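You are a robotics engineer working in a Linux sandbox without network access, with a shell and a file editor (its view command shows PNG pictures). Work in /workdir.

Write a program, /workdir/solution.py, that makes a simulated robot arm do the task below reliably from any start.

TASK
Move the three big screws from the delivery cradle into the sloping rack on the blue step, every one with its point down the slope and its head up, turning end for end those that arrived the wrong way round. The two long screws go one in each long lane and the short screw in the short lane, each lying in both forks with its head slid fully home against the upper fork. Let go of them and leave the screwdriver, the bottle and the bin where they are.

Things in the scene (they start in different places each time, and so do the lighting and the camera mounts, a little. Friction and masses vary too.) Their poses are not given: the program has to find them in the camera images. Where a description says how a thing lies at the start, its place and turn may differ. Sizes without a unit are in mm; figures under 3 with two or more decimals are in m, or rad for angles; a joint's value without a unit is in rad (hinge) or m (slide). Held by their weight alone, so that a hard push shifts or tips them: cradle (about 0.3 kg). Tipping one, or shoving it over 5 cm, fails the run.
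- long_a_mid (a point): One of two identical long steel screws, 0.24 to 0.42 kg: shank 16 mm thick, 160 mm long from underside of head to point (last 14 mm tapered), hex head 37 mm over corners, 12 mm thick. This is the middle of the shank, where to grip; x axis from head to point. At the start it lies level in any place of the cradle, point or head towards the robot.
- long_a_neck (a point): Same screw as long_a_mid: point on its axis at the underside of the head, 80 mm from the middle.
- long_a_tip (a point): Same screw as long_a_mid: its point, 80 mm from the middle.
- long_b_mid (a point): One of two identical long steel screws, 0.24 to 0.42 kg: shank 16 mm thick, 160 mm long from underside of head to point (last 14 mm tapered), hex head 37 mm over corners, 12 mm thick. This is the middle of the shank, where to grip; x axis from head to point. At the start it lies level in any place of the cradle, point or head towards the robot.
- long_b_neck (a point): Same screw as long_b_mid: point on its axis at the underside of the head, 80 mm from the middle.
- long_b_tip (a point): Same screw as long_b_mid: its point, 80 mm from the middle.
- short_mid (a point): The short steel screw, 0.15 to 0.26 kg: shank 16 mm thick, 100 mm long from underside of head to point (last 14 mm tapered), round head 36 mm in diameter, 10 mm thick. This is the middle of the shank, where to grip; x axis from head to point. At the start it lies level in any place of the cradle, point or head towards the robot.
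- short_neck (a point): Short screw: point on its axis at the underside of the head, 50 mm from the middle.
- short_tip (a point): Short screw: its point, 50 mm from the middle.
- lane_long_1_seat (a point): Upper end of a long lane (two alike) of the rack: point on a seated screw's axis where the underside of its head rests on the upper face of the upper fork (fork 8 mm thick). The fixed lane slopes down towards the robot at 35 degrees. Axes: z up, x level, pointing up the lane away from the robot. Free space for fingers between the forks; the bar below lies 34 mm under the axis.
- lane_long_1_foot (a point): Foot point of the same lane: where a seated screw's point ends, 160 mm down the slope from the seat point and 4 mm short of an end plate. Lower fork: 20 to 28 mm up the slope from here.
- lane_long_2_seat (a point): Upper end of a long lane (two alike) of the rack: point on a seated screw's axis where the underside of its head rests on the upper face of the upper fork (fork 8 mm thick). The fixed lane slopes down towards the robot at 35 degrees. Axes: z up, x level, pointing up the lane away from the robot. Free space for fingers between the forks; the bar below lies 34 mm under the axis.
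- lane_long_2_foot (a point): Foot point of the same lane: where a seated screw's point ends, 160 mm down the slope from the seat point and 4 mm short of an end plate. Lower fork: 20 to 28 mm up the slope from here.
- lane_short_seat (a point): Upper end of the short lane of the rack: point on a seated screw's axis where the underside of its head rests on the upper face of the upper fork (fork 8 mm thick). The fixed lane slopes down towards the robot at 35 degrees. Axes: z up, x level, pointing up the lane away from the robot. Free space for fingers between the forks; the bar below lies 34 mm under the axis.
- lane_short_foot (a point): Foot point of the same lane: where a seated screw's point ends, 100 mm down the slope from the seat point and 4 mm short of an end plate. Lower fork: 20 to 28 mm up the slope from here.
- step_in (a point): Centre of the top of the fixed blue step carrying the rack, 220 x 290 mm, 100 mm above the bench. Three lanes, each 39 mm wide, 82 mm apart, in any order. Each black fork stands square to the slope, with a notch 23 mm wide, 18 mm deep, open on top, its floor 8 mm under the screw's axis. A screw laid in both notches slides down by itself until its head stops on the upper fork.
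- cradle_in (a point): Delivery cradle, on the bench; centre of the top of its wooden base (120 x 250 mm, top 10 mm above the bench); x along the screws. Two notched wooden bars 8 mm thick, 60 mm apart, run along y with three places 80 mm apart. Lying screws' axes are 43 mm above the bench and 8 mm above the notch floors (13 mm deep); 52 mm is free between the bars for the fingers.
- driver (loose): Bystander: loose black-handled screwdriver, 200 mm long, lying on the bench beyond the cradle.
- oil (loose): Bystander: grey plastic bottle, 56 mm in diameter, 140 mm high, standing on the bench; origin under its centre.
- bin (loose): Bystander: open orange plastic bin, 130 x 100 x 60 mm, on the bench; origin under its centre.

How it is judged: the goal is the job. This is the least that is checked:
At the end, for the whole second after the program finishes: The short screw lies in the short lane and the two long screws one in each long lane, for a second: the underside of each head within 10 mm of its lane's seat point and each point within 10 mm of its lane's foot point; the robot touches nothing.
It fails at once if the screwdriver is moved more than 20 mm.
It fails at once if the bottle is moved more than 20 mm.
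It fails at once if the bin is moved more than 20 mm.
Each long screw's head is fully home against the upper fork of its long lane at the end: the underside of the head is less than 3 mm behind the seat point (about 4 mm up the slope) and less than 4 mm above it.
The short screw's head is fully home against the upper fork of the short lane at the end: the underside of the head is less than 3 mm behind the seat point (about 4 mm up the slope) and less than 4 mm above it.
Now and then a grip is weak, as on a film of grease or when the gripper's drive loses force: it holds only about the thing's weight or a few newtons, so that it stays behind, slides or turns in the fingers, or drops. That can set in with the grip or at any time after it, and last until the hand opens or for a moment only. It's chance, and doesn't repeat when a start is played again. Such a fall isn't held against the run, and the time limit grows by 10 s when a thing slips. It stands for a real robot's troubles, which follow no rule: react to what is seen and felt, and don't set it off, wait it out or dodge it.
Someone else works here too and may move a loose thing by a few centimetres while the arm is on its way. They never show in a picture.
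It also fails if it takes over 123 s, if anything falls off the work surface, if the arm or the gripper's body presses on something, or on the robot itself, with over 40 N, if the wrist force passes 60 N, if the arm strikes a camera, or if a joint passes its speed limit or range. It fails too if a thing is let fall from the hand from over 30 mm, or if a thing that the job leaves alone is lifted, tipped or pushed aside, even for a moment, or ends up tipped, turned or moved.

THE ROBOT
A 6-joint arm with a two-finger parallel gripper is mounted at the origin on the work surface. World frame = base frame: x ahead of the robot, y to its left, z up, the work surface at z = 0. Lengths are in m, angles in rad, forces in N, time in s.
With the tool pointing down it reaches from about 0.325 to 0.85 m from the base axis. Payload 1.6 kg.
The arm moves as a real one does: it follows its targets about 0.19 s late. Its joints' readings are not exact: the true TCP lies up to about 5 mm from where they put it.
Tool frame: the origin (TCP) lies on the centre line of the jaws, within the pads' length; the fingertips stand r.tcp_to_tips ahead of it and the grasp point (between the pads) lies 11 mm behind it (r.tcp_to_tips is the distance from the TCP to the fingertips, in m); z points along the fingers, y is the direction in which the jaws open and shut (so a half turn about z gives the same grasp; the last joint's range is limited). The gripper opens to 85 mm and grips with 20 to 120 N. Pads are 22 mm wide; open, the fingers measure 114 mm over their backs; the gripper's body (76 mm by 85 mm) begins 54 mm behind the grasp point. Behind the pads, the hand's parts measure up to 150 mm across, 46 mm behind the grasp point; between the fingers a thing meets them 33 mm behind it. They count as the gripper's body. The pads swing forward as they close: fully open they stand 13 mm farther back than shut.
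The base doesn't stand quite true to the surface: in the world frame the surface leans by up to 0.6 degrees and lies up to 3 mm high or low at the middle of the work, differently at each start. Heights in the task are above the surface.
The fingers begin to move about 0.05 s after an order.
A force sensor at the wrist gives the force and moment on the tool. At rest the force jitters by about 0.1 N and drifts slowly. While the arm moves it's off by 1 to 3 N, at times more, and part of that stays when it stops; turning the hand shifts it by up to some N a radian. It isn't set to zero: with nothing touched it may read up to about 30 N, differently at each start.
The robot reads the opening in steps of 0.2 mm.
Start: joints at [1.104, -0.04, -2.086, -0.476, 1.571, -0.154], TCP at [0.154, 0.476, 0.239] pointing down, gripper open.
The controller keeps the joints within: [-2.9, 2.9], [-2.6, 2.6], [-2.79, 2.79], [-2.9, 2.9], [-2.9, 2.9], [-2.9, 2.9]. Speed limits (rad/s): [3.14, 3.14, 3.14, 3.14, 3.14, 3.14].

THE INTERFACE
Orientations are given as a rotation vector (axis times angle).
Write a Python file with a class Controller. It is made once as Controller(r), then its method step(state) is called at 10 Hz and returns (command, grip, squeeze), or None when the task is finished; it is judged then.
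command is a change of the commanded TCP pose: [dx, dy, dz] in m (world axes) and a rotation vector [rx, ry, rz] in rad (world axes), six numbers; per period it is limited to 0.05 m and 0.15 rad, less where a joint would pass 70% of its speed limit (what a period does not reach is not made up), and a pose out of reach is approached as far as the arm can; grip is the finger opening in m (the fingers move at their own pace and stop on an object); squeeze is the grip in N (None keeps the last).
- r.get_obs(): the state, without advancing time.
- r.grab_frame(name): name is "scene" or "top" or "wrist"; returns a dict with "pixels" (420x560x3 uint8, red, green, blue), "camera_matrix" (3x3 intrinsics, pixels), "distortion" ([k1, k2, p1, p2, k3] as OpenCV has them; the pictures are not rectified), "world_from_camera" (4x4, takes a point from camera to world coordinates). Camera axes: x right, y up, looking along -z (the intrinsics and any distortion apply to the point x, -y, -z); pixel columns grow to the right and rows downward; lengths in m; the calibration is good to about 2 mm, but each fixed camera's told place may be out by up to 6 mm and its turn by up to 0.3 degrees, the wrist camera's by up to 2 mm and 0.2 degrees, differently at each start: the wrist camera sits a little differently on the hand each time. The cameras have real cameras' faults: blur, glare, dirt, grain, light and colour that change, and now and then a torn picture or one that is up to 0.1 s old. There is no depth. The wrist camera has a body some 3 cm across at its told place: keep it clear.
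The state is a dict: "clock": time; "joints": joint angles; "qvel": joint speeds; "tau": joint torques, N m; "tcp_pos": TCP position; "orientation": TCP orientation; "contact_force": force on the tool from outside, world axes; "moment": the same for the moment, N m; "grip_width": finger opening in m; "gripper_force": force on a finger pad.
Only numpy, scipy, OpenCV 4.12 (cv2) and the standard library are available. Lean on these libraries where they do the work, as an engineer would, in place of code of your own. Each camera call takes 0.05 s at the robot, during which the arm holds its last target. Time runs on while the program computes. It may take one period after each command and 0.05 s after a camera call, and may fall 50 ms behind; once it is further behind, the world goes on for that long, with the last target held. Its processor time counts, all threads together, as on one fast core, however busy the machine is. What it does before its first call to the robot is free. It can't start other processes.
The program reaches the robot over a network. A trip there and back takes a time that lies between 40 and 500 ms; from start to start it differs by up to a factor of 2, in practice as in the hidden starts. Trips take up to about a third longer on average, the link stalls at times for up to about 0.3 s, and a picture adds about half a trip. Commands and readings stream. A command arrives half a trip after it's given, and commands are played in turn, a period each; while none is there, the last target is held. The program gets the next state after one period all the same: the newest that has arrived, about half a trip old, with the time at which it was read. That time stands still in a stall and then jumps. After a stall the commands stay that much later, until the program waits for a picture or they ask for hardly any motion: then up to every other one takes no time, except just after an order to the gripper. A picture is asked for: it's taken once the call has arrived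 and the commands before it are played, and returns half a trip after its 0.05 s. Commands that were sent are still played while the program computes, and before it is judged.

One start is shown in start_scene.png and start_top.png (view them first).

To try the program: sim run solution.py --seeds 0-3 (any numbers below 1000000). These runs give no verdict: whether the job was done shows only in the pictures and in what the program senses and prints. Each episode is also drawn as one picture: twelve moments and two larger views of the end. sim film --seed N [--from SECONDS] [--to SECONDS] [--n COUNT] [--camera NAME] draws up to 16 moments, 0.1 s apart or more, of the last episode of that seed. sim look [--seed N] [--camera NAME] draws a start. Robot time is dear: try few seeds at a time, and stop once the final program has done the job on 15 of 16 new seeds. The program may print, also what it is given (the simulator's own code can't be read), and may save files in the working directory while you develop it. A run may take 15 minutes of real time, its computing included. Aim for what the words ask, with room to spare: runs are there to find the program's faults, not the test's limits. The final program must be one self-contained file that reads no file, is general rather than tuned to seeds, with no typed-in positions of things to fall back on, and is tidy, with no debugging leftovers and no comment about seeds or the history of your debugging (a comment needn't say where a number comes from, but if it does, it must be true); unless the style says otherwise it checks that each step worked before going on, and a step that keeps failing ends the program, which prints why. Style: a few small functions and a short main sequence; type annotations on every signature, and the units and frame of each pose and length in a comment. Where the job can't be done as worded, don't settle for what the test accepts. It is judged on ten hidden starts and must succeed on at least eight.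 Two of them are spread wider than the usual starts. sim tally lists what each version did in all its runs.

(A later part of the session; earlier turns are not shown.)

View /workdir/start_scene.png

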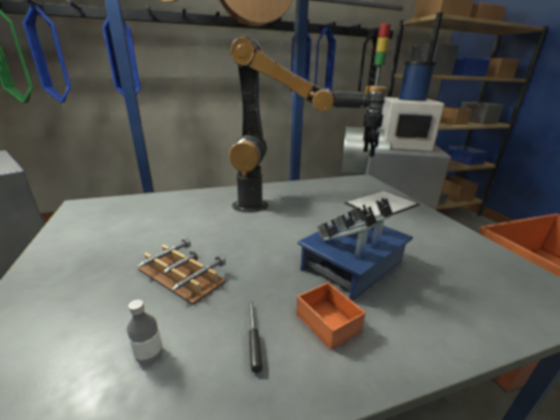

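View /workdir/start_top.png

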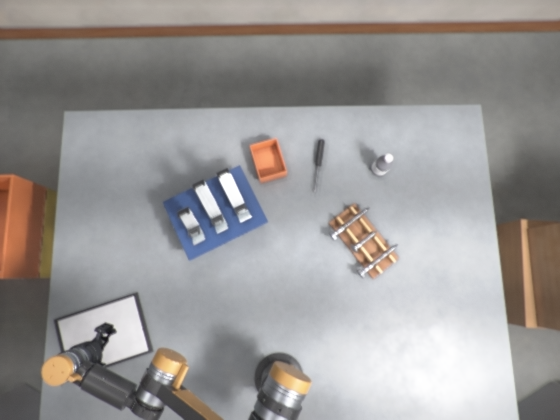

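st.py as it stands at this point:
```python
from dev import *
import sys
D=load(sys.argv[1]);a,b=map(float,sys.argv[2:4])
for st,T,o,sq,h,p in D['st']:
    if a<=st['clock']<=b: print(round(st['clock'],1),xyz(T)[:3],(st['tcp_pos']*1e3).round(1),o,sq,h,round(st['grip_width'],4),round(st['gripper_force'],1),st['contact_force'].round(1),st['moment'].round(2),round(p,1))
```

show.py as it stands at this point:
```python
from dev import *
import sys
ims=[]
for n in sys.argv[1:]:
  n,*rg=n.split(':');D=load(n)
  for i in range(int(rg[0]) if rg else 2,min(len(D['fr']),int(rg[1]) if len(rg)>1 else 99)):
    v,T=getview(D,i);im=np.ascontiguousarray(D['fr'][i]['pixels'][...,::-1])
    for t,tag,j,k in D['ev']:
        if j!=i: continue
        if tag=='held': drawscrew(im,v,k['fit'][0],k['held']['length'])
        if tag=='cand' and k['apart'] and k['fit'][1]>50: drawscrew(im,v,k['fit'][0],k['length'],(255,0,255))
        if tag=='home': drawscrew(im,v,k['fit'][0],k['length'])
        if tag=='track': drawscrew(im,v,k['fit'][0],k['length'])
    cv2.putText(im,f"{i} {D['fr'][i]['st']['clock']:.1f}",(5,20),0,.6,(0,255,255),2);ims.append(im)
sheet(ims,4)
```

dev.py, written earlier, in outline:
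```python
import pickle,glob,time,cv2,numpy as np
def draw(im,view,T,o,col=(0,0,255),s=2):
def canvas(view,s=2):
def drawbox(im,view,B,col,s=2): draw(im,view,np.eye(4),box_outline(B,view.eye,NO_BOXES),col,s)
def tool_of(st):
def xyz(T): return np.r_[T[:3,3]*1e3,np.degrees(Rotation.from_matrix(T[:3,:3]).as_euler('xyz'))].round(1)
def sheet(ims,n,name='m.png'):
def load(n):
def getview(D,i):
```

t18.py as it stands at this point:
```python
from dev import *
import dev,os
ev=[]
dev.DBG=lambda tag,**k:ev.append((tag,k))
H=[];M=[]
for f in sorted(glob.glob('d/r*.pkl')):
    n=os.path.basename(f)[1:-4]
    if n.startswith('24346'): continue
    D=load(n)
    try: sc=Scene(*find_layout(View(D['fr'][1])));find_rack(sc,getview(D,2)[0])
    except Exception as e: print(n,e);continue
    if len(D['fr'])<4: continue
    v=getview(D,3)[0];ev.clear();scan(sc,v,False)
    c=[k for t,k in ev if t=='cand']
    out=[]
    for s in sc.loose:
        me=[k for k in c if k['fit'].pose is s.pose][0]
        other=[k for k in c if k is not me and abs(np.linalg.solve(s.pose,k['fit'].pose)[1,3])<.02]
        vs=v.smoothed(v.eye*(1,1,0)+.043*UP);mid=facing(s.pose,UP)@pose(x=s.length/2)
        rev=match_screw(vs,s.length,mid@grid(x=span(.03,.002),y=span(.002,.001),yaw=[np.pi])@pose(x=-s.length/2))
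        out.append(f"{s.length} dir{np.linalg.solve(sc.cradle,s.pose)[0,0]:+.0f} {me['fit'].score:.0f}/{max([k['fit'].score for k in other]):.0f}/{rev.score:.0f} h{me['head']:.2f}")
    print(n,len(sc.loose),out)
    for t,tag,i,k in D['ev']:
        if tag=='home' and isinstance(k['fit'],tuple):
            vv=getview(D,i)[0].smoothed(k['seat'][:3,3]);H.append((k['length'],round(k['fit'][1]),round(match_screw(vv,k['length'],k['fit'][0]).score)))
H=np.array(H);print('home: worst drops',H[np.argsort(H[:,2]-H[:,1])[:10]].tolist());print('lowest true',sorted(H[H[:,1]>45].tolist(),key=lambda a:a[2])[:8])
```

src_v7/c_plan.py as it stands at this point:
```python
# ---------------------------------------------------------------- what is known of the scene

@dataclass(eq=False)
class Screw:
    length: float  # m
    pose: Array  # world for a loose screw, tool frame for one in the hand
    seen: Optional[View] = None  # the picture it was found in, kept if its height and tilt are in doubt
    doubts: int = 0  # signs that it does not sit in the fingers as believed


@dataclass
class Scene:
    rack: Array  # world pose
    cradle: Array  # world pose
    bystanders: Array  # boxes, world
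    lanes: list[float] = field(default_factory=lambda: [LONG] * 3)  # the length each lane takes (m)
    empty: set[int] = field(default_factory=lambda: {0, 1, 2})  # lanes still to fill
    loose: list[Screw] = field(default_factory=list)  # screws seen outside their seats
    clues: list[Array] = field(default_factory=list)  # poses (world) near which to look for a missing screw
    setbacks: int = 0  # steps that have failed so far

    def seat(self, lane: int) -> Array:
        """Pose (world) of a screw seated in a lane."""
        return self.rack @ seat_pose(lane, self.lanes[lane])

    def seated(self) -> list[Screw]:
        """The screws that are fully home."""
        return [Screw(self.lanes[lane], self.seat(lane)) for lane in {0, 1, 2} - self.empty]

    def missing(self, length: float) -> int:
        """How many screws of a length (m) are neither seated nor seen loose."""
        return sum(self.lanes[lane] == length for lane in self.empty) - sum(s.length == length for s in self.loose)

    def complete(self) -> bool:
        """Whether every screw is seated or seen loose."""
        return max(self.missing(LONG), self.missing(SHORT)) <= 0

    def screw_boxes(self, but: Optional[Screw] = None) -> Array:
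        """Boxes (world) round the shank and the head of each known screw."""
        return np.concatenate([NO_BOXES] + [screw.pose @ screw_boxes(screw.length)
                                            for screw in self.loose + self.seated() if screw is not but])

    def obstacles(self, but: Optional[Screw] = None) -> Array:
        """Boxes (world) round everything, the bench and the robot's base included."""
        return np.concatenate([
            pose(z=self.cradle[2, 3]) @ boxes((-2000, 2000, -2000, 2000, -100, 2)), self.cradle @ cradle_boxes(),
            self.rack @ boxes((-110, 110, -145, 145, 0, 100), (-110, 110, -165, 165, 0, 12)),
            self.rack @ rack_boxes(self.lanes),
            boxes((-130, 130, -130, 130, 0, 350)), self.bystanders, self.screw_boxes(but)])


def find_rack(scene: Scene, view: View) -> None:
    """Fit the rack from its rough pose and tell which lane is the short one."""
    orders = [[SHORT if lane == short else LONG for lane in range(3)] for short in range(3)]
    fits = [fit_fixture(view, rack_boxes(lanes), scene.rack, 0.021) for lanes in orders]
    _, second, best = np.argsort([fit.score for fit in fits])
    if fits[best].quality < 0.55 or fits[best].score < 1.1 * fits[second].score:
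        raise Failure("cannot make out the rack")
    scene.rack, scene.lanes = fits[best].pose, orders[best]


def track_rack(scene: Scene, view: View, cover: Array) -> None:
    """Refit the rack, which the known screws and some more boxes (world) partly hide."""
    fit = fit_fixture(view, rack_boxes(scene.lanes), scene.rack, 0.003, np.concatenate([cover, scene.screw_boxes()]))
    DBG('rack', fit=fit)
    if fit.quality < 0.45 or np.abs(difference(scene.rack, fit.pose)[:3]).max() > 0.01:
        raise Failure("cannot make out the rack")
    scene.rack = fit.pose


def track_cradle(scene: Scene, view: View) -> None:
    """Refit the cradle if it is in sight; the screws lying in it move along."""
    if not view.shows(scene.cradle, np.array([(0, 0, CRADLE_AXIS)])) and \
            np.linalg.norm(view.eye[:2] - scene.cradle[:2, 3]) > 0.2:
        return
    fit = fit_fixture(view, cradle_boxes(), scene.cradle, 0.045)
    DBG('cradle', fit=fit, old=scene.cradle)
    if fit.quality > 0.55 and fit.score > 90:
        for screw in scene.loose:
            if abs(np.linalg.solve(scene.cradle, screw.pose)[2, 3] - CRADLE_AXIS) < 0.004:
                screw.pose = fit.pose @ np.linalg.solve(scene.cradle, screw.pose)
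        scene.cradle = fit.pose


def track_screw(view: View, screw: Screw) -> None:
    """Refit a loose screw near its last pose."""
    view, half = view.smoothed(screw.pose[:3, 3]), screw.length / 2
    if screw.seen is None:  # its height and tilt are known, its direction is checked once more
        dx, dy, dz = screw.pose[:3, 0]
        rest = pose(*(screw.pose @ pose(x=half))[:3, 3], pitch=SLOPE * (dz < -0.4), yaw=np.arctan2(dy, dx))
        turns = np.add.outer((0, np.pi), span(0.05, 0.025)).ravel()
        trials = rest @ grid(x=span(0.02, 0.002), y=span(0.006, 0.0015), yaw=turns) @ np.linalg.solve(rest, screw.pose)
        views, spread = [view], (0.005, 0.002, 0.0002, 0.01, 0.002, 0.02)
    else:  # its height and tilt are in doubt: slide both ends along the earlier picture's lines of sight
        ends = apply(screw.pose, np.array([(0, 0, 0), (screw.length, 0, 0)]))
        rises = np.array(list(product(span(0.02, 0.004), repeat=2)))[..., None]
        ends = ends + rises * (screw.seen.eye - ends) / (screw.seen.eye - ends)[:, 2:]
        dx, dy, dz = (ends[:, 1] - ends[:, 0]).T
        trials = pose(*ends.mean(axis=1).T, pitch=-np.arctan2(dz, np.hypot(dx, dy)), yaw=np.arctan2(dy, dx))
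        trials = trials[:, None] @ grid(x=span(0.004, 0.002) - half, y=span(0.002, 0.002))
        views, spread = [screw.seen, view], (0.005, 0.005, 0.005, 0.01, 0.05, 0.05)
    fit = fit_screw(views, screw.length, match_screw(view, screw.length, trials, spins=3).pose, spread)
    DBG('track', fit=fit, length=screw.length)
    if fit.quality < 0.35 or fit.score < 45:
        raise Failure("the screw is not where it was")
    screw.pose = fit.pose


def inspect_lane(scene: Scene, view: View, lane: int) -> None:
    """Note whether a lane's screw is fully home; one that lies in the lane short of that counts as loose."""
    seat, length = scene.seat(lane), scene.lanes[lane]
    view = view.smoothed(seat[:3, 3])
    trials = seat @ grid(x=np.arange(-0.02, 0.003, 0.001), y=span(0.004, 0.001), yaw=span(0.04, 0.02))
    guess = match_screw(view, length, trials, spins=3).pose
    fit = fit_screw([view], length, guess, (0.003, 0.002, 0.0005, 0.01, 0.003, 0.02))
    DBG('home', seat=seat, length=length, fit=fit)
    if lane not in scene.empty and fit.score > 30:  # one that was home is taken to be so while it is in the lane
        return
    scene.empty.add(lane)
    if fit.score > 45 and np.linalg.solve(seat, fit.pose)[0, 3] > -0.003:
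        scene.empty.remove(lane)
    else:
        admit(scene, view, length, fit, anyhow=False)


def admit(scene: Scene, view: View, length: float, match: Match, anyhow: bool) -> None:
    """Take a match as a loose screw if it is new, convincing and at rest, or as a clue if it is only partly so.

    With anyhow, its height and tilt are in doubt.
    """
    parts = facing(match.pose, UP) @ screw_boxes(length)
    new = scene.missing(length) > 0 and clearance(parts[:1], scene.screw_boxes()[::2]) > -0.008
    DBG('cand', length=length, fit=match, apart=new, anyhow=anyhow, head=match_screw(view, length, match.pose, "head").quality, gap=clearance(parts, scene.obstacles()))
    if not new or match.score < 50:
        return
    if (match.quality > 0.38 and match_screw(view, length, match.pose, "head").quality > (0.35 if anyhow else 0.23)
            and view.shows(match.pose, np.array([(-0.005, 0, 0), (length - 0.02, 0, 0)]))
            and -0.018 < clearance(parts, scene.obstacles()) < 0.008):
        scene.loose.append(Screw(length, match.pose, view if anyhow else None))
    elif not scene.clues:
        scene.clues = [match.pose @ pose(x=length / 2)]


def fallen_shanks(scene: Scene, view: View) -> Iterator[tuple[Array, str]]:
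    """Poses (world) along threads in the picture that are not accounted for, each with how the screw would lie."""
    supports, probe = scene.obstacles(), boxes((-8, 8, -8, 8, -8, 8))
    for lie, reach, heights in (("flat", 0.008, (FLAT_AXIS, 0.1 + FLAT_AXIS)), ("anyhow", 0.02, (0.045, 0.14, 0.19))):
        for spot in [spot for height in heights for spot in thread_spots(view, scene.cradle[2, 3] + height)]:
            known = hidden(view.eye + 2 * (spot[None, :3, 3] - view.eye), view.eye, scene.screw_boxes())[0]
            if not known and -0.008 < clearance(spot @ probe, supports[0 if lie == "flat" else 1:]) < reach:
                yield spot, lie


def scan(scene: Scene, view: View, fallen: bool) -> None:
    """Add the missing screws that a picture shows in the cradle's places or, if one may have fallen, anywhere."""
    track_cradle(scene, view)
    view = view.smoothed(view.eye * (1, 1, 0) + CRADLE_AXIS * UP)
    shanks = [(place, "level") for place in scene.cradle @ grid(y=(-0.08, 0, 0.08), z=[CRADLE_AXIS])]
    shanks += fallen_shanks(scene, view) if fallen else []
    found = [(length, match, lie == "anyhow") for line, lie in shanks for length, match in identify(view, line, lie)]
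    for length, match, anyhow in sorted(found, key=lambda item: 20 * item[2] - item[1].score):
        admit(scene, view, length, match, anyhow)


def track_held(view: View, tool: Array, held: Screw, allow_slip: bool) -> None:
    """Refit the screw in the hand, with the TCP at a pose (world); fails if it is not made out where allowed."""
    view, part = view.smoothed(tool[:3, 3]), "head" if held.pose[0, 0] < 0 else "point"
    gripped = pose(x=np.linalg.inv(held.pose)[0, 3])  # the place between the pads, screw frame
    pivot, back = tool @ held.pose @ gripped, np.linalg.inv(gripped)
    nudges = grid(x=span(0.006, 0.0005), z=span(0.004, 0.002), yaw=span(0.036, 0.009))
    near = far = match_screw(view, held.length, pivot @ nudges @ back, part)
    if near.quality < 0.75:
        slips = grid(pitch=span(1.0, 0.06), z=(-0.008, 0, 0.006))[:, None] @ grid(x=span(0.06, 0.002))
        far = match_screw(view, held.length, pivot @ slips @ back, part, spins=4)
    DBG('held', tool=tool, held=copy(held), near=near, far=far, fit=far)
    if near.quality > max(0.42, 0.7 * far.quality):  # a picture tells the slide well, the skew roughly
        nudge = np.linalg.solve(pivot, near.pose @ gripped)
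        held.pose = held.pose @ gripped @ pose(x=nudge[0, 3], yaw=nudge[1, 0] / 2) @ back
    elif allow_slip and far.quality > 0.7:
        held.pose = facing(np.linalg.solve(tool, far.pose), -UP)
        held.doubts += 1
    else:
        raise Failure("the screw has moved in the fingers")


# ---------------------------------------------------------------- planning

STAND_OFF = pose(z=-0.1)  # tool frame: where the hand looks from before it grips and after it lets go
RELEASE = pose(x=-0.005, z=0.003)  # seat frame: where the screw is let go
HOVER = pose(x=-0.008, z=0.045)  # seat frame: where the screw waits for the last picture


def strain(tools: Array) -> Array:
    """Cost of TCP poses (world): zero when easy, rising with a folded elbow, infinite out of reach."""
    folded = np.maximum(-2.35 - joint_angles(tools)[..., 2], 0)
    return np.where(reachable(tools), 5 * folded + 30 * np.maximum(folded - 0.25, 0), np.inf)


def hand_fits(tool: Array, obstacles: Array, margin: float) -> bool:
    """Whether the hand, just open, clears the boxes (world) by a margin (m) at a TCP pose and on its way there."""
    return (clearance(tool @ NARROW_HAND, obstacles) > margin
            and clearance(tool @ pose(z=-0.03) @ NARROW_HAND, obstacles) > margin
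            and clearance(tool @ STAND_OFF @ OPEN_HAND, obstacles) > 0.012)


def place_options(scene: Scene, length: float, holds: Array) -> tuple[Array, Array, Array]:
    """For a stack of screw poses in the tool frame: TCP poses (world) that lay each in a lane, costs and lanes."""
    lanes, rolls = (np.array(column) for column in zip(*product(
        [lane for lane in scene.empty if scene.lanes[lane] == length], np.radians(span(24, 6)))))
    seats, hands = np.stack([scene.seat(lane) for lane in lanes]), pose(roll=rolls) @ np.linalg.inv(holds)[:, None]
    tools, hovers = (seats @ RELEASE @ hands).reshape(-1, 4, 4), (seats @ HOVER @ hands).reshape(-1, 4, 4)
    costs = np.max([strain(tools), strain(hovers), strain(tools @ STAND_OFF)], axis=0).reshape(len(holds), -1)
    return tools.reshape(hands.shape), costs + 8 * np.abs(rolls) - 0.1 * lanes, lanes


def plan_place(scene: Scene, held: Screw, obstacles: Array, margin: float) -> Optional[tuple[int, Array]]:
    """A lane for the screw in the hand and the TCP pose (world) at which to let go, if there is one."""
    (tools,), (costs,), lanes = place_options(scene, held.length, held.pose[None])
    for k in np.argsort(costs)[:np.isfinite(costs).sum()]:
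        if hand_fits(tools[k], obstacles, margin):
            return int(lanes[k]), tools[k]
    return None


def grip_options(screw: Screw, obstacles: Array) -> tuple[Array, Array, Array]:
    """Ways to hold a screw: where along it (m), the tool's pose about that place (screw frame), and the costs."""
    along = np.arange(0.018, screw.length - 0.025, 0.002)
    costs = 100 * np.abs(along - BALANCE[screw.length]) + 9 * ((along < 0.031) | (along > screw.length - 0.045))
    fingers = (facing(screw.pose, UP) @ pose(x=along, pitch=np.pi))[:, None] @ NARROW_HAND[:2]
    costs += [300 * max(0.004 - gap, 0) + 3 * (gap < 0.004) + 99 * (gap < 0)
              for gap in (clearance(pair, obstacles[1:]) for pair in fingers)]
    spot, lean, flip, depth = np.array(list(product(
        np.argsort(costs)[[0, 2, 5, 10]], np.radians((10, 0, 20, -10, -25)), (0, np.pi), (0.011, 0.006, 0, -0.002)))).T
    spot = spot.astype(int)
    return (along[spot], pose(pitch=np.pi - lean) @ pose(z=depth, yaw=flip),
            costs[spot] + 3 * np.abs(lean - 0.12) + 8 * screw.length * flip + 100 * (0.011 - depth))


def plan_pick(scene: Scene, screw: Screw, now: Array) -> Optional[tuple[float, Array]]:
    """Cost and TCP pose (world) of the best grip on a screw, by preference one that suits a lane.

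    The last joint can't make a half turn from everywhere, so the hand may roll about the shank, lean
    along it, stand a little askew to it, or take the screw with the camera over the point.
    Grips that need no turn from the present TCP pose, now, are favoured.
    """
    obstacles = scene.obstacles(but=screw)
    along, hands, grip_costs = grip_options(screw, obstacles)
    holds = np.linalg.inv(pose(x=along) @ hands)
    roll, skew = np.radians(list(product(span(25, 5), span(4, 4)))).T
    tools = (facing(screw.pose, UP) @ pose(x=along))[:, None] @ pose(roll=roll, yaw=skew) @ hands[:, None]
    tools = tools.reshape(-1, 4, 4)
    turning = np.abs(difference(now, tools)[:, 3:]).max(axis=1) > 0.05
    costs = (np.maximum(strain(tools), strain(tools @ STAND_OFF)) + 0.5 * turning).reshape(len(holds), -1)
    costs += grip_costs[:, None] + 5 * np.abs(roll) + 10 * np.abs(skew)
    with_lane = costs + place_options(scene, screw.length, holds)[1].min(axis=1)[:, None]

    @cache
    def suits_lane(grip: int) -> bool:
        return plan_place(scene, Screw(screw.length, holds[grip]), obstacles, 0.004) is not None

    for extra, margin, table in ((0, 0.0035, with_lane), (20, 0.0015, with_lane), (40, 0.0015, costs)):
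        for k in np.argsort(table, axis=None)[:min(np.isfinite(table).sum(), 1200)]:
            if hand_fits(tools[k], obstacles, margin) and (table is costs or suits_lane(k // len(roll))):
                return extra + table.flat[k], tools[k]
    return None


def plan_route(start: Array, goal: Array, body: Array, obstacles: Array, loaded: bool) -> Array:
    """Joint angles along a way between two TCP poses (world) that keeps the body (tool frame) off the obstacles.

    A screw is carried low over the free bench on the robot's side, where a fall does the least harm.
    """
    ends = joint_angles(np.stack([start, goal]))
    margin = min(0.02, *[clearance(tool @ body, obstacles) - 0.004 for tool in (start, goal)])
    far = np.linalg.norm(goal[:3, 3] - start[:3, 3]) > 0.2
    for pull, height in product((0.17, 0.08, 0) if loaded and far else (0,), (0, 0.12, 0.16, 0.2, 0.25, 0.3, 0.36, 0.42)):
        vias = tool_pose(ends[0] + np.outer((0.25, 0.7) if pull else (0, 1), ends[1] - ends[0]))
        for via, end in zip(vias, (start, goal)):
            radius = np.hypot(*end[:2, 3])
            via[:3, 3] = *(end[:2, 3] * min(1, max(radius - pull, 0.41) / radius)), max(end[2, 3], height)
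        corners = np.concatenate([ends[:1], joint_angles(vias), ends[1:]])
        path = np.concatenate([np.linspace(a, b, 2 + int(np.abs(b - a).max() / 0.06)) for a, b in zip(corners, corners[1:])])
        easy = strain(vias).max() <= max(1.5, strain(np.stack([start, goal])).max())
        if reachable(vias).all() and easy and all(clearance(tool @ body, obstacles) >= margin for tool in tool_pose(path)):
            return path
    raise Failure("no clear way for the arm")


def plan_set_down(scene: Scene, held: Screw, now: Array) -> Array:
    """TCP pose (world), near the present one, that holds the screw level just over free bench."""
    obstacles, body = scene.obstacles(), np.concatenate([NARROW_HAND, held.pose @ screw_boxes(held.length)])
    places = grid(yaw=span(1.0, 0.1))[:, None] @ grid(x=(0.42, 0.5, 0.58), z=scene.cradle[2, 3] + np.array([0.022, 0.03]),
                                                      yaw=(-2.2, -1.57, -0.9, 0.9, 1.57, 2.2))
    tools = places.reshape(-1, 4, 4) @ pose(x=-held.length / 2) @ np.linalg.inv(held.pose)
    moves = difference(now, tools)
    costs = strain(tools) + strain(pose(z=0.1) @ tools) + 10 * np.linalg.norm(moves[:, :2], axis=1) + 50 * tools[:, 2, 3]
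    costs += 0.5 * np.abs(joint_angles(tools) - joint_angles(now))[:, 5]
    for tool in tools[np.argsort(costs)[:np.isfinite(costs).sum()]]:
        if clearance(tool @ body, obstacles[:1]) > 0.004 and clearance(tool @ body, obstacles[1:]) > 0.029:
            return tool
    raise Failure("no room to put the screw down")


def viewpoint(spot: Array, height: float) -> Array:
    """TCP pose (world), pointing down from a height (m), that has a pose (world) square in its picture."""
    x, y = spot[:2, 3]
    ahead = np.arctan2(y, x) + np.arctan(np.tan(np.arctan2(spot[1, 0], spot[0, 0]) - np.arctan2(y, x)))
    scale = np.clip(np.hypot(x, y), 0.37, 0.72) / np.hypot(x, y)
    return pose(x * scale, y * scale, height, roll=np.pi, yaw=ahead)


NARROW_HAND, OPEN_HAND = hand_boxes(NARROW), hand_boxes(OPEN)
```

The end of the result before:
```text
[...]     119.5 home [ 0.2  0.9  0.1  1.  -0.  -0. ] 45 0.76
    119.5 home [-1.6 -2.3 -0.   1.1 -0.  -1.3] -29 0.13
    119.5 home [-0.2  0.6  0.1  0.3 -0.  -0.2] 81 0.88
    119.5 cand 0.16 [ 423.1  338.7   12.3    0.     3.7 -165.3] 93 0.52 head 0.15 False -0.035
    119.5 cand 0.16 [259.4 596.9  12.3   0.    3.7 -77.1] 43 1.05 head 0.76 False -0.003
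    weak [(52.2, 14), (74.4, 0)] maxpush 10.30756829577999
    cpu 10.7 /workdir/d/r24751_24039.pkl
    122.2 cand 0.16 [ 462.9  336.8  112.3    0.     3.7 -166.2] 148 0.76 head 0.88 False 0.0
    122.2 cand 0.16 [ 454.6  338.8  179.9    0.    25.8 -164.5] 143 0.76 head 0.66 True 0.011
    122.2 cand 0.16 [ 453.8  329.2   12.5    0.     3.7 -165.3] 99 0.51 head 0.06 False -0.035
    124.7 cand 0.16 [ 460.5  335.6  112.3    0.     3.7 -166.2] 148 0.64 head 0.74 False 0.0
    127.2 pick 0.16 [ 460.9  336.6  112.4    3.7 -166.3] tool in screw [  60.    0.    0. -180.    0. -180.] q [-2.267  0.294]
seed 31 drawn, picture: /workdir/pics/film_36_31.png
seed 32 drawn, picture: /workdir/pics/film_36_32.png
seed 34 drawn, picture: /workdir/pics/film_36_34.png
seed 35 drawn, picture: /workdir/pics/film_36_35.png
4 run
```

```bash
cd /workdir && export OMP_NUM_THREADS=1 OPENBLAS_NUM_THREADS=1 && python3 st.py 24761 37 39.6 | cut -c1-130; python3 show.py 24751:17:25; python3 - <<'E'
from dev import *
import os
for f in sorted(glob.glob('d/r2[34]*.pkl')):
    n=os.path.basename(f)[1:-4];D=load(n);out=[]
    for t,tag,i,k in D['ev']:
        if tag=='pick': out.append(f"| {'B' if k['screw']['pose'][2,3]<.02 else 'C'} d{-(np.linalg.solve(facing(k['screw']['pose'],UP),k['tool']))[2,3]*1e3:.0f}")
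        if tag=='held' and 'near' in k:
            h=k['held'];g=pose(x=np.linalg.inv(h['pose'])[0,3]);d=np.linalg.solve(k['tool']@h['pose']@g,k['near'][0]@g);out.append(f"({d[0,3]*1e3:.0f},{d[2,3]*1e3:.0f},{k['near'][2]:.1f})")
    print(n[:5],*out)
E
```

View /workdir/m.png

```text
37.1 [ 246.9 -414.     7.7] [ 246.8 -413.3   13.9] 0.034 40 False 0.034 0.0 [-7.1  3.   5.6] [-0.07  0.17 -0.15] 0.3
37.2 [ 246.9 -414.     7.7] [ 247.2 -413.3   10.4] 0.034 40 False 0.034 0.0 [-6.7  2.6  5.2] [-0.07  0.17 -0.15] 0.6
37.3 [ 246.9 -414.     7.7] [ 247.4 -413.4    8.7] 0.0 40 False 0.034 0.0 [-6.9  3.   5.7] [-0.07  0.18 -0.16] 0.2
37.4 [ 246.9 -414.     7.7] [ 247.5 -413.4    8. ] 0.0 40 False 0.034 0.0 [-7.1  2.9  5.6] [-0.08  0.18 -0.16] 0.3
37.5 [ 246.9 -414.     7.7] [ 247.6 -413.5    7.7] 0.0 40 False 0.034 0.0 [-7.   3.1  5.8] [-0.08  0.17 -0.16] 0.3
37.6 [ 246.9 -414.     7.7] [ 247.6 -413.5    7.6] 0.0 40 False 0.034 0.0 [-6.9  3.   5.8] [-0.08  0.17 -0.16] 0.2
37.7 [ 246.9 -414.     7.7] [ 247.6 -413.5    7.5] 0.0 40 False 0.0316 0.0 [-6.9  2.9  5.5] [-0.08  0.18 -0.17] 0.2
37.8 [ 246.9 -414.     7.7] [ 247.6 -413.6    7.6] 0.0 40 False 0.0157 2.3 [-8.   3.9  6.8] [ 0.41  0.27 -0.11] 2.0
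37.9 [ 247. -414.   11.] [ 247.7 -413.7    7.7] 0.0 40 True 0.0149 25.0 [-6.6  2.9  6.5] [-0.15  0.11 -0.16] 0.9
38.0 [ 247.  -414.1   17.7] [ 247.7 -413.7    7.7] 0.0 40 True 0.0149 25.0 [-6.8  2.6  6.5] [-0.14  0.12 -0.17] 1.0
38.1 [ 247.  -414.1   27.7] [ 247.7 -413.7    7.7] 0.0 40 True 0.0149 25.0 [-6.8  2.6  6.7] [-0.14  0.11 -0.17] 1.2
38.2 [ 247.  -414.1   37.7] [ 247.7 -413.7    7.7] 0.0 40 True 0.0149 25.0 [-6.8  2.7  6.6] [-0.14  0.12 -0.17] 1.0
38.3 [ 247.  -414.1   47.7] [ 247.7 -413.7    7.7] 0.0 40 True 0.0149 25.0 [-6.7  2.9  6.7] [-0.15  0.12 -0.17] 1.2
38.4 [ 247.  -414.    54.4] [ 247.5 -413.3    7.9] 0.0 40 True 0.0149 24.7 [-7.3  3.2  2.8] [-0.04  0.23 -0.16] 2.9
38.5 [ 246.9 -414.    57.7] [ 247.4 -413.3    9.6] 0.0 40 True 0.0149 24.7 [-7.1  3.   3. ] [-0.06  0.22 -0.15] 2.6
38.6 [ 246.9 -414.    57.7] [ 247.5 -413.5   17.6] 0.0 40 True 0.0149 24.7 [-7.1  2.7  2.7] [-0.07  0.21 -0.16] 2.9
38.7 [ 246.9 -414.    57.7] [ 247.6 -413.8   28.1] 0.0 40 True 0.0149 24.7 [-6.5  2.9  3.3] [-0.06  0.22 -0.17] 2.4
38.8 [ 246.9 -414.    57.7] [ 247.7 -413.9   33.7] 0.0 40 True 0.0149 24.7 [-6.7  3.1  3.4] [-0.06  0.21 -0.16] 2.2
38.9 [ 246.9 -414.    57.7] [ 247.7 -414.    45.8] 0.0 40 True 0.0149 24.7 [-7.  3.  3.] [-0.07  0.21 -0.16] 2.6
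39.0 [ 246.9 -414.    57.7] [ 247.7 -413.8   52.5] 0.0 40 True 0.0149 23.6 [-7.   2.7  4. ] [-0.08  0.22 -0.15] 1.6
39.1 [ 246.9 -414.    57.7] [ 247.9 -413.4   55.4] 0.0 40 True 0.0149 19.4 [-6.8  3.3  3.9] [-0.06  0.22 -0.16] 1.8
39.2 [ 246.9 -414.    56.4] [ 248.2 -413.3   56.9] 0.0 40 True 0.0019 0.0 [-6.8  2.9  5.8] [-0.07  0.17 -0.16] 0.3
39.3 [ 247.4 -413.7   56.7] [ 248.2 -413.1   57.3] 0.0 40 True 0.0 0.0 [-6.9  3.1  5.8] [-0.08  0.18 -0.16] 0.2
39.4 [ 247.4 -413.7   56.7] [ 248.2 -413.1   57.4] 0.034 40 False 0.0 0.0 [-6.9  3.1  5.6] [-0.07  0.17 -0.15] 0.2
39.5 [ 247.4 -413.7   56.7] [ 248.2 -413.1   57.4] 0.034 40 False 0.0 0.0 [-6.7  3.   5.8] [-0.06  0.18 -0.17] 0.2
39.6 [ 247.4 -413.7   56.7] [ 247.9 -413.2   57.4] 0.034 40 False 0.0 0.0 [-6.6  3.3  5.7] [-0.08  0.17 -0.15] 0.3
23010 | C d11 (1,-4,0.2) | C d11 (-0,-2,0.9) (1,-2,0.7) | C d11 (-0,2,1.1) (-0,4,1.1) | C d11 (-0,0,0.9) (0,0,0.9)
23038 | C d11 (0,0,1.0) (1,-4,0.8) | C d11 (0,2,1.0) (0,4,0.8) | C d11 (5,2,0.3) | C d11 (-5,4,0.4) | C d11 (-5,4,0.4) | C d11 (-5,-2,0.3)
23485 | C d11 (-0,2,1.3) | C d11 (-1,-2,1.0) (1,4,0.7) | C d11 (-0,4,0.9) | C d11 (1,-4,1.1) | C d11 (-0,-4,0.9) (0,-4,0.7)
23489 | C d11 (-2,-4,1.0) | C d11 (-0,2,1.0) (2,-4,0.8) | C d11 (-1,2,0.9) | B d6 (2,-4,1.0) (-0,-4,1.1) | C d-0
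23505 | C d11 (-2,-4,1.0) | C d11 (-0,2,1.0) (2,-4,0.8) | C d11 (-1,2,0.9) | B d6 (2,-4,1.0) (-0,-4,1.1) | C d-0
23816 | C d11 (-0,2,1.1) | B d0 (-0,2,1.0) (0,-4,0.8) | C d11 (-1,-0,1.2) (-1,4,1.0) | C d10 (-1,-2,1.1) | B d-0 (-2,4,1.2) (0,4,1.1)
23822 | C d11 (0,-4,0.9) | B d-0 (-1,2,0.8) (-0,2,0.9) | C d11 (-1,2,1.2) (-0,2,0.9) | C d10 (-0,-4,0.7) | B d-2 (0,-4,0.9) (-0,-4,0.8)
23835 | C d11 (-0,0,1.3) | B d0 (1,2,1.0) (-1,4,1.1) | C d11 (0,2,1.0) (-0,0,0.9) | C d11 (-2,-4,1.0) (-1,-4,0.3)
23852 | C d11 (1,2,0.8) | B d-0 (-4,2,0.7) (0,4,0.8) | C d11 (-0,-2,1.2) (0,-4,0.9) | C d10 (-1,-4,0.9) | C d11 (1,-4,1.0) (0,-4,1.0)
24016 | C d11 (-1,2,1.2) (1,0,1.0) | C d11 (-1,2,0.9) (1,-4,0.8) | C d11 (1,-4,0.8) (0,-2,0.8)
24021 | C d11 (-0,-0,1.1) (-0,0,1.0) | C d11 (-1,4,0.8) (1,2,0.8) | C d11 (-1,2,0.9) (0,2,0.8)
24023 | C d11 (-1,2,1.3) (0,2,1.0) | C d11 (0,-2,0.9) (0,-2,0.8) | C d11 (-0,-2,0.8) (0,-4,0.8)
24023 | C d11 (-1,-4,0.9) (2,-0,0.7) | C d11 (0,2,1.0) (1,-4,0.8) | C d11 (-1,4,1.2) (-0,4,0.8)
24074 | C d11 (-0,2,1.0) (-0,4,1.0) | C d11 (0,-4,1.0) (1,-4,0.7) | C d-0 (0,-4,1.0) (-3,-4,0.7)
24075 | C d11 (-0,-4,1.1) (-0,-2,1.0) | C d11 (1,-2,0.7) (0,-2,0.7) | C d11 (0,-2,0.7) (-1,2,0.8)
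24077 | C d11 (2,-4,0.6) (0,-4,0.6) | C d10 (0,0,0.7) (-1,-4,0.8) | C d10 (-1,-4,0.8) (3,-4,0.9)
24079 | C d11 (0,2,1.3) (0,2,1.1) | C d11 (-0,0,0.9) (-1,4,0.7) | C d11 (0,-2,0.9) (0,4,0.9)
24328 | C d11 (1,-2,1.2) | B d-0 | B d-0 (0,2,1.1) (0,2,1.1) | C d11 (1,4,0.7) (6,4,0.3) (5,4,0.3) | C d11 (2,4,0.7) (-1,4,0.8) | B d-2 (-1,0,0.8) (-1,0,0.9)
24331 | C d11 (0,2,1.3)
24334 | C d6 (0,-2,1.2) | B d-0 | B d-0 (0,0,1.1) (-1,2,1.1) | C d11 (-0,2,0.8) (6,4,0.3) (-3,4,0.4) | B d-0 (-1,0,0.8) (-0,2,0.9) | C d10 (0,0,1.0) (1,2,0.9)
24344 | C d11 (-0,2,0.8) | B d-0 (1,-4,0.8) | B d-0 (0,-4,0.9) | C d-0 (0,-4,1.0) (0,-4,0.8) | C d10 (-0,-4,1.0) (0,-4,0.8) | C d-0 (-1,0,1.0) (0,2,1.0)
24346 | C d11 (-0,2,0.8) | B d-0 (1,-4,0.8) | B d-0 (0,-4,0.9) | C d-0 (0,-4,1.0) (0,-4,0.8) | C d10 (-0,-4,1.0) (0,-4,0.8) | C d-0 (-1,0,1.0) (0,2,1.0)
24734 | C d11 (1,0,1.2) | B d-0 (0,2,1.1) (-0,2,1.1) | C d11 (1,2,0.7) (-1,2,0.8) | C d11 (1,2,0.9) (6,-4,0.3) | B d-0 (0,0,1.0) (-0,0,0.9)
24750 | C d11 (-0,2,1.3) | B d0 (-0,2,1.2) (-0,2,1.1) | C d11 (-0,-4,1.2) (-3,-2,0.8) (0,-2,0.8) (1,-2,0.7) | C d11 (-1,-4,1.1)
24751 | C d11 (-0,2,1.3) | B d0 (1,0,1.2) (-1,2,1.1) | C d11 (-1,-4,0.8) (1,-2,0.9) | C d11 (0,2,0.8) | B d-0
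24761 | C d11 (-1,-4,0.8) | B d-0 | B d0 (0,-2,0.9) (1,-4,0.9) | C d6 (-0,-2,0.9) (1,4,0.2) (1,4,0.3) | B d-2 (-1,4,0.9) (-0,-0,0.8) | C d10 (0,0,1.1) (0,0,1.0)
```

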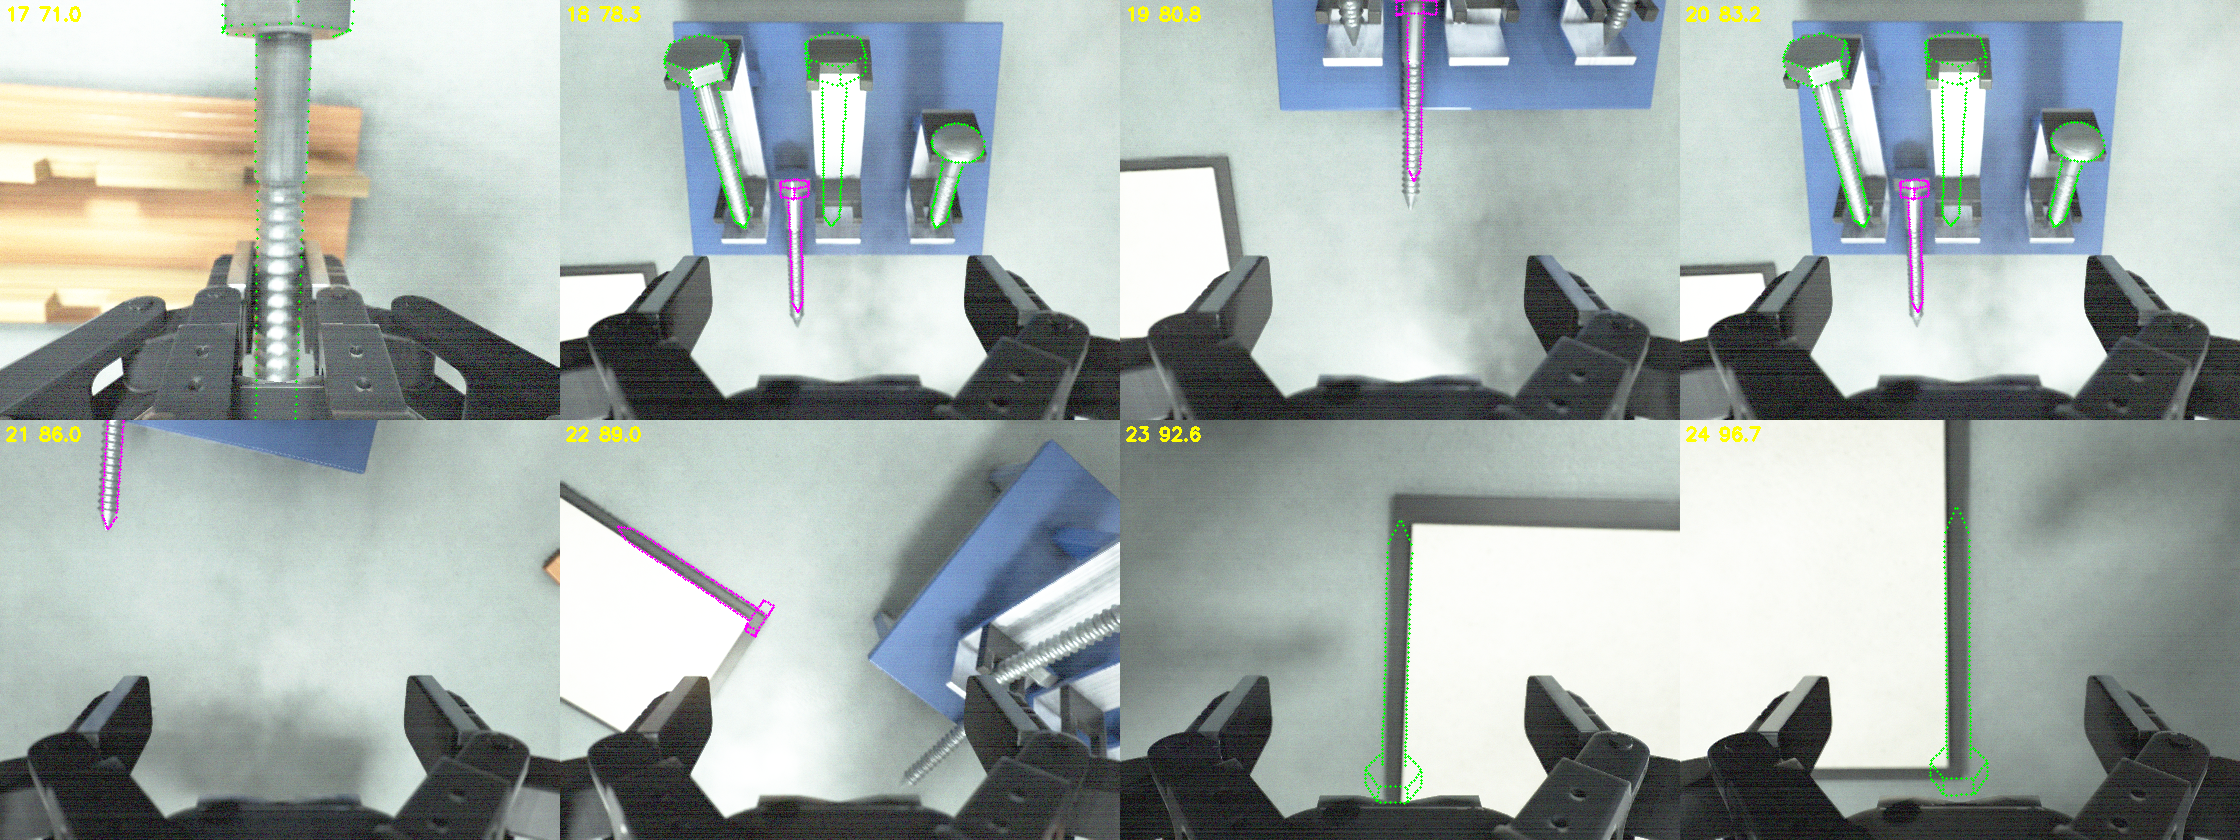

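```bash
cd /workdir && export OMP_NUM_THREADS=1 OPENBLAS_NUM_THREADS=1 && cat > t20.py <<'E'
from dev import *
import dev,os
dev.DBG=lambda *a,**k:None
def V(f,T): return View({**f,'world_from_camera':f.get('camera',f['world_from_camera'])},T@finger_boxes(f['st']['grip_width']))
def th(v,L,P):
    P=facing(P,v.eye-P[:3,3]);x=np.arange(L/4+.003,L-.016,.003);return round(float(steel_score(v,L,P[None])[0])),round(float(ribbing(v,np.c_[x,0*x,0*x+.005],P[None]).mean()),2)
for f in sorted(glob.glob('d/r2[34]*.pkl')):
    n=os.path.basename(f)[1:-4];D=load(n);out=[];vs={}
    for t,tag,i,k in D['ev']:
        if tag=='cand' and k.get('apart') and k['fit'][1]>50 and 'head' in k and k['head']>.23 and k['fit'][2]>.38:
            if i not in vs: v=getview(D,i)[0];vs[i]=v.smoothed(v.eye*(1,1,0)+.043*UP)
            out.append(f"{i}:{'L' if k['length']==LONG else 'S'}{k['fit'][0][2,3]*1e3:.0f}{th(vs[i],k['length'],k['fit'][0])}")
    print(n[:5],*out)
E
python3 t20.py
```

```text
23010
23038
23485
23489
23505
23816 3:L37(96, 0.91) 3:L37(89, 0.88) 3:S37(55, 0.94) 6:L12(93, 0.9) 17:S13(43, 0.87) 18:S11(43, 0.9)
23822 3:L36(92, 0.87) 3:L36(86, 0.89) 3:S36(49, 0.88) 6:L10(86, 0.87) 17:L11(38, 0.64)
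23835 3:L42(90, 0.91) 3:L42(92, 0.88) 3:S42(44, 0.88) 6:S18(54, 0.94) 20:L16(73, 0.82) 21:L16(99, 0.92) 22:L16(100, 0.9) 23:L16(88, 0.9) 24:L16(92, 0.9) 25:L16(99, 0.91) 26:L16(94, 0.88)
23852 3:L39(98, 0.93) 3:L39(86, 0.89) 3:S39(52, 0.93) 6:L12(95, 0.89) 17:S210(15, 0.73) 20:L14(75, 0.82) 25:L14(87, 0.88) 26:L14(85, 0.85) 27:L14(85, 0.86) 28:L14(90, 0.88) 29:L14(83, 0.84) 30:L14(81, 0.85)
24016 3:L43(95, 0.84) 3:L43(92, 0.82) 3:S43(54, 0.86)
24021 3:L41(93, 0.9) 3:L41(92, 0.91) 3:S41(45, 0.86)
24023 3:L40(90, 0.94) 3:L40(88, 0.91) 3:S40(52, 0.95)
24023 3:L36(89, 0.92) 3:L36(91, 0.91) 3:S36(48, 0.87)
24074 3:L39(99, 0.96) 3:L39(98, 0.91) 3:S39(52, 0.91)
24075 3:L36(32, 0.49) 3:S35(10, 0.36) 3:L35(-2, 0.28)
24077 3:L39(106, 0.92) 3:L38(101, 0.95) 3:S39(57, 0.91)
24079 3:L36(92, 0.89) 3:L36(91, 0.89) 3:S36(53, 0.91)
24328 3:L38(98, 0.96) 3:L38(93, 0.94) 3:S38(51, 0.93) 7:S5(45, 0.83) 11:S12(51, 0.93) 21:L14(75, 0.84)
24331 3:L39(89, 0.85) 3:L39(94, 0.89) 3:S39(46, 0.85) 10:S14(32, 0.83) 17:S14(34, 0.85) 23:S14(31, 0.83) 29:S14(28, 0.85)
24334 3:L37(100, 0.92) 3:L37(97, 0.92) 3:S37(55, 0.94) 7:S13(50, 0.88) 9:S13(51, 0.88) 21:L13(68, 0.81)
24344 3:L37(87, 0.83) 3:L37(83, 0.85) 3:S37(47, 0.82) 7:L13(73, 0.76) 10:L13(77, 0.78) 13:L13(43, 0.64) 13:L13(43, 0.65) 14:L143(77, 0.8)
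24346 3:L37(87, 0.83) 3:L37(83, 0.85) 3:S37(47, 0.82) 7:L13(73, 0.76) 10:L13(77, 0.78) 13:L13(43, 0.64) 13:L13(43, 0.65) 14:L143(77, 0.8)
24734 3:L38(94, 0.93) 3:L38(99, 0.97) 3:S38(52, 0.94) 7:S11(47, 0.86) 20:L13(78, 0.81)
24750 3:L39(90, 0.85) 3:L39(93, 0.88) 3:S39(46, 0.85) 7:S15(39, 0.78) 21:L16(84, 0.85) 22:L16(85, 0.85) 23:L16(82, 0.83) 24:L16(84, 0.85) 25:L16(79, 0.83) 26:L16(80, 0.82) 27:L16(81, 0.83)
24751 3:L36(87, 0.85) 3:L36(84, 0.82) 3:S36(44, 0.81) 7:S12(36, 0.72) 19:L12(74, 0.84) 22:L12(-35, 0.12) 27:L12(-36, 0.13)
24761 3:L35(104, 0.95) 3:L35(97, 0.94) 3:S35(55, 0.93) 8:L11(99, 0.91) 10:L11(97, 0.91) 19:L12(75, 0.88) 20:L12(93, 0.95)
```

```bash
cd /workdir && export OMP_NUM_THREADS=1 OPENBLAS_NUM_THREADS=1 && python3 - <<'E'
def sub(f,*pairs):
    s=open('src/'+f).read()
    for a,b in pairs:
        assert s.count(a)==1,(f,a,s.count(a))
        s=s.replace(a,b)
    open('src/'+f,'w').write(s)
sub('c_plan.py',
('''    if not new or match.score < 50:
''','''    if not new or match.score < 50 or steel_score(view, length, facing(match.pose, view.eye - match.pose[:3, 3])[None]) < -18:
'''.replace('''    if not new or match.score < 50 or steel_score(view, length, facing(match.pose, view.eye - match.pose[:3, 3])[None]) < -18:
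''','''    threaded = steel_score(view, length, facing(match.pose, view.eye - match.pose[:3, 3])[None])[0] > -18
    if not new or not threaded or match.score < 50:
''')),
('''    supports, probe = scene.obstacles(), boxes((-8, 8, -8, 8, -8, 8))
''','''    supports = scene.obstacles()
    middle, shank = boxes((-8, 8, -8, 8, -8, 8)), boxes((-70, 70, -8, 8, -8, 8))  # about a spot on the thread
'''),
('''            if not known and -0.008 < clearance(spot @ probe, supports[0 if lie == "flat" else 1:]) < reach:
''','''            under = supports[0 if lie == "flat" else 1:]
            if not known and clearance(spot @ middle, under) > -0.008 and clearance(spot @ shank, under) < reach:
'''),
('''    if lane not in scene.empty and fit.score > 30:  # one that was home is taken to be so while it is in the lane
        return
''','''    if lane not in scene.empty and (fit.score > 30 or fit.quality > 0.55):
        return  # one that was home is taken to be so while it is in the lane
'''))
E
cat > t21.py <<'E'
from dev import *
import dev
def dbg(tag,**k):
    if tag=='cand' and k['apart'] and k['fit'].score>45: print('   cand',k['length'],xyz(facing(k['fit'].pose,UP)),round(k['fit'].score),round(k['fit'].quality,2),'head',round(k['head'],2),k['anyhow'],round(k['gap'],3))
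for n,i,empty in [('24751',18,{1}),('24751',22,{1}),('24751',27,{1}),('24344',13,{0,1,2}),('24344',14,{0,1,2}),('24761',19,None),('24750',21,None)]:
    dev.DBG=lambda *a,**k:None
    D=load(n);sc=Scene(*find_layout(View(D['fr'][1])));find_rack(sc,getview(D,2)[0]);scan(sc,getview(D,3)[0],False)
    sc.loose=sc.loose[1:] if n=='24344' else []
    if empty: sc.empty=empty
    dev.DBG=dbg;print(n,i);v=getview(D,i)[0];t=time.process_time();k=len(sc.loose);scan(sc,v,True);print('  t',round(time.process_time()-t,2),[(xyz(facing(s.pose,UP)),s.seen is None,bool(plan_pick(sc,s,np.eye(4)))) for s in sc.loose[k:]],len(sc.clues))
E
python3 t21.py; python3 t18.py | awk '{print $2}' | sort | uniq -c
```

```text
24751 18
   cand 0.16 [ 459.8  337.2  110.4    0.     3.7 -166.2] 115 0.64 head 0.53 False -0.001
  t 0.9 [(array([ 459.8,  337.2,  110.4,    0. ,    3.7, -166.2]), True, True)] 0
24751 22
   cand 0.16 [284.9 496.1  10.5   0.    3.7 108.1] 76 0.89 head 0.55 False -0.003
  t 0.86 [] 0
24751 27
   cand 0.16 [221.7 708.7  10.6   0.    3.7 -74.4] 63 1.01 head 0.68 False -0.003
   cand 0.16 [ 422.2  258.1   10.6    0.     3.7 -170.5] 46 0.68 head 0.0 False -0.034
  t 0.88 [] 0
24344 13
   cand 0.16 [ 396.   299.5   11.3    0.     3.7 -171.3] 96 0.55 head 0.31 False -0.039
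   cand 0.16 [ 418.6  296.9   74.4    0.     8.6 -171.3] 108 0.62 head 0.57 True -0.034
   cand 0.16 [ 445.8  285.1  182.6    0.    17.2 -174.8] 65 0.32 head 0.17 True 0.002
   cand 0.16 [290.2 265.9 165.    0.  -17.2   6.9] 60 0.3 head 0.01 True 0.03
  t 0.91 [] 1
24344 14
   cand 0.16 [ 426.6  292.3  111.4   -0.     3.7 -173. ] 144 0.68 head 0.84 False -0.001
  t 1.44 [(array([ 426.6,  292.3,  111.4,   -0. ,    3.7, -173. ]), True, True)] 0
24761 19
   cand 0.16 [271.4 204.9   9.4  -0.    3.7  -9.5] 133 0.77 head 0.3 False -0.003
   cand 0.16 [ 608.1  340.5  109.5    0.     3.7 -155.8] 128 0.51 head 0.53 False -0.008
   cand 0.16 [282.1 204.4  22.    0.    0.   -8.7] 132 0.77 head 0.33 True 0.011
   cand 0.16 [338.9 207.9  86.5   0.  -17.2  -7.7] 127 0.64 head 0.64 True 0.011
   cand 0.16 [373.1 209.5 126.5  -0.  -25.8  -6.8] 110 0.48 head 0.6 True 0.028
   cand 0.16 [332.2 210.2 109.4   0.    3.7  -9.5] 86 0.58 head 0.03 False -0.001
   cand 0.1 [356.1 207.2 109.6  -0.    6.3 -10.4] 83 0.75 head 0.65 False 0.01
   cand 0.1 [286.4 203.6   9.6  -0.    6.3 -11.3] 79 0.63 head 0.36 False -0.003
   cand 0.16 [ 621.4  326.3  167.     0.     0.  -154.9] 89 0.39 head 0.25 True -0.014
   cand 0.1 [ 611.5  316.5  182.     0.     0.  -154.1] 86 0.62 head 0.39 True -0.019
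   cand 0.1 [361.6 208.1 117.   -0.    0.  -10.4] 83 0.72 head 0.64 True 0.017
   cand 0.1 [391.8 209.7 157.1  -0.   -8.6  -8.7] 74 0.61 head 0.61 True 0.022
   cand 0.1 [338.  203.6  75.6   0.   17.2 -11.3] 68 0.64 head 0.3 True 0.03
  t 1.25 [(array([ 608.1,  340.5,  109.5,    0. ,    3.7, -155.8]), True, False)] 1
24750 21
   cand 0.16 [175.8 194.1  13.9   0.    3.7 -90. ] 162 0.71 head 0.67 False -0.003
   cand 0.16 [592.9  23.9 113.9   0.    3.7 179.2] 58 0.35 head 0.0 False -0.002
   cand 0.1 [ 533.9   25.   113.7    0.     6.3 -179.9] 55 0.4 head 0.09 False -0.002
   cand 0.16 [604.7 -18.2  26.3   0.    0.  178.2] 74 0.32 head 0.0 True -0.009
   cand 0.1 [ 531.6   31.3  127.1    0.     8.6 -179.1] 57 0.4 head 0.07 True -0.008
   cand 0.16 [ 590.9   34.3  136.1    0.     8.6 -178.2] 57 0.4 head 0.0 True -0.008
   cand 0.1 [ 518.4   58.6  185.5    0.    17.2 -177.3] 53 0.37 head 0.01 True -0.003
   cand 0.16 [ 575.7   61.5  203.2    0.    17.2 -177.3] 53 0.37 head 0.0 True -0.008
  t 1.38 [(array([175.8, 194.1,  13.9,   0. ,   3.7, -90. ]), True, False)] 1
     32 3
      1 true
      1 worst
```

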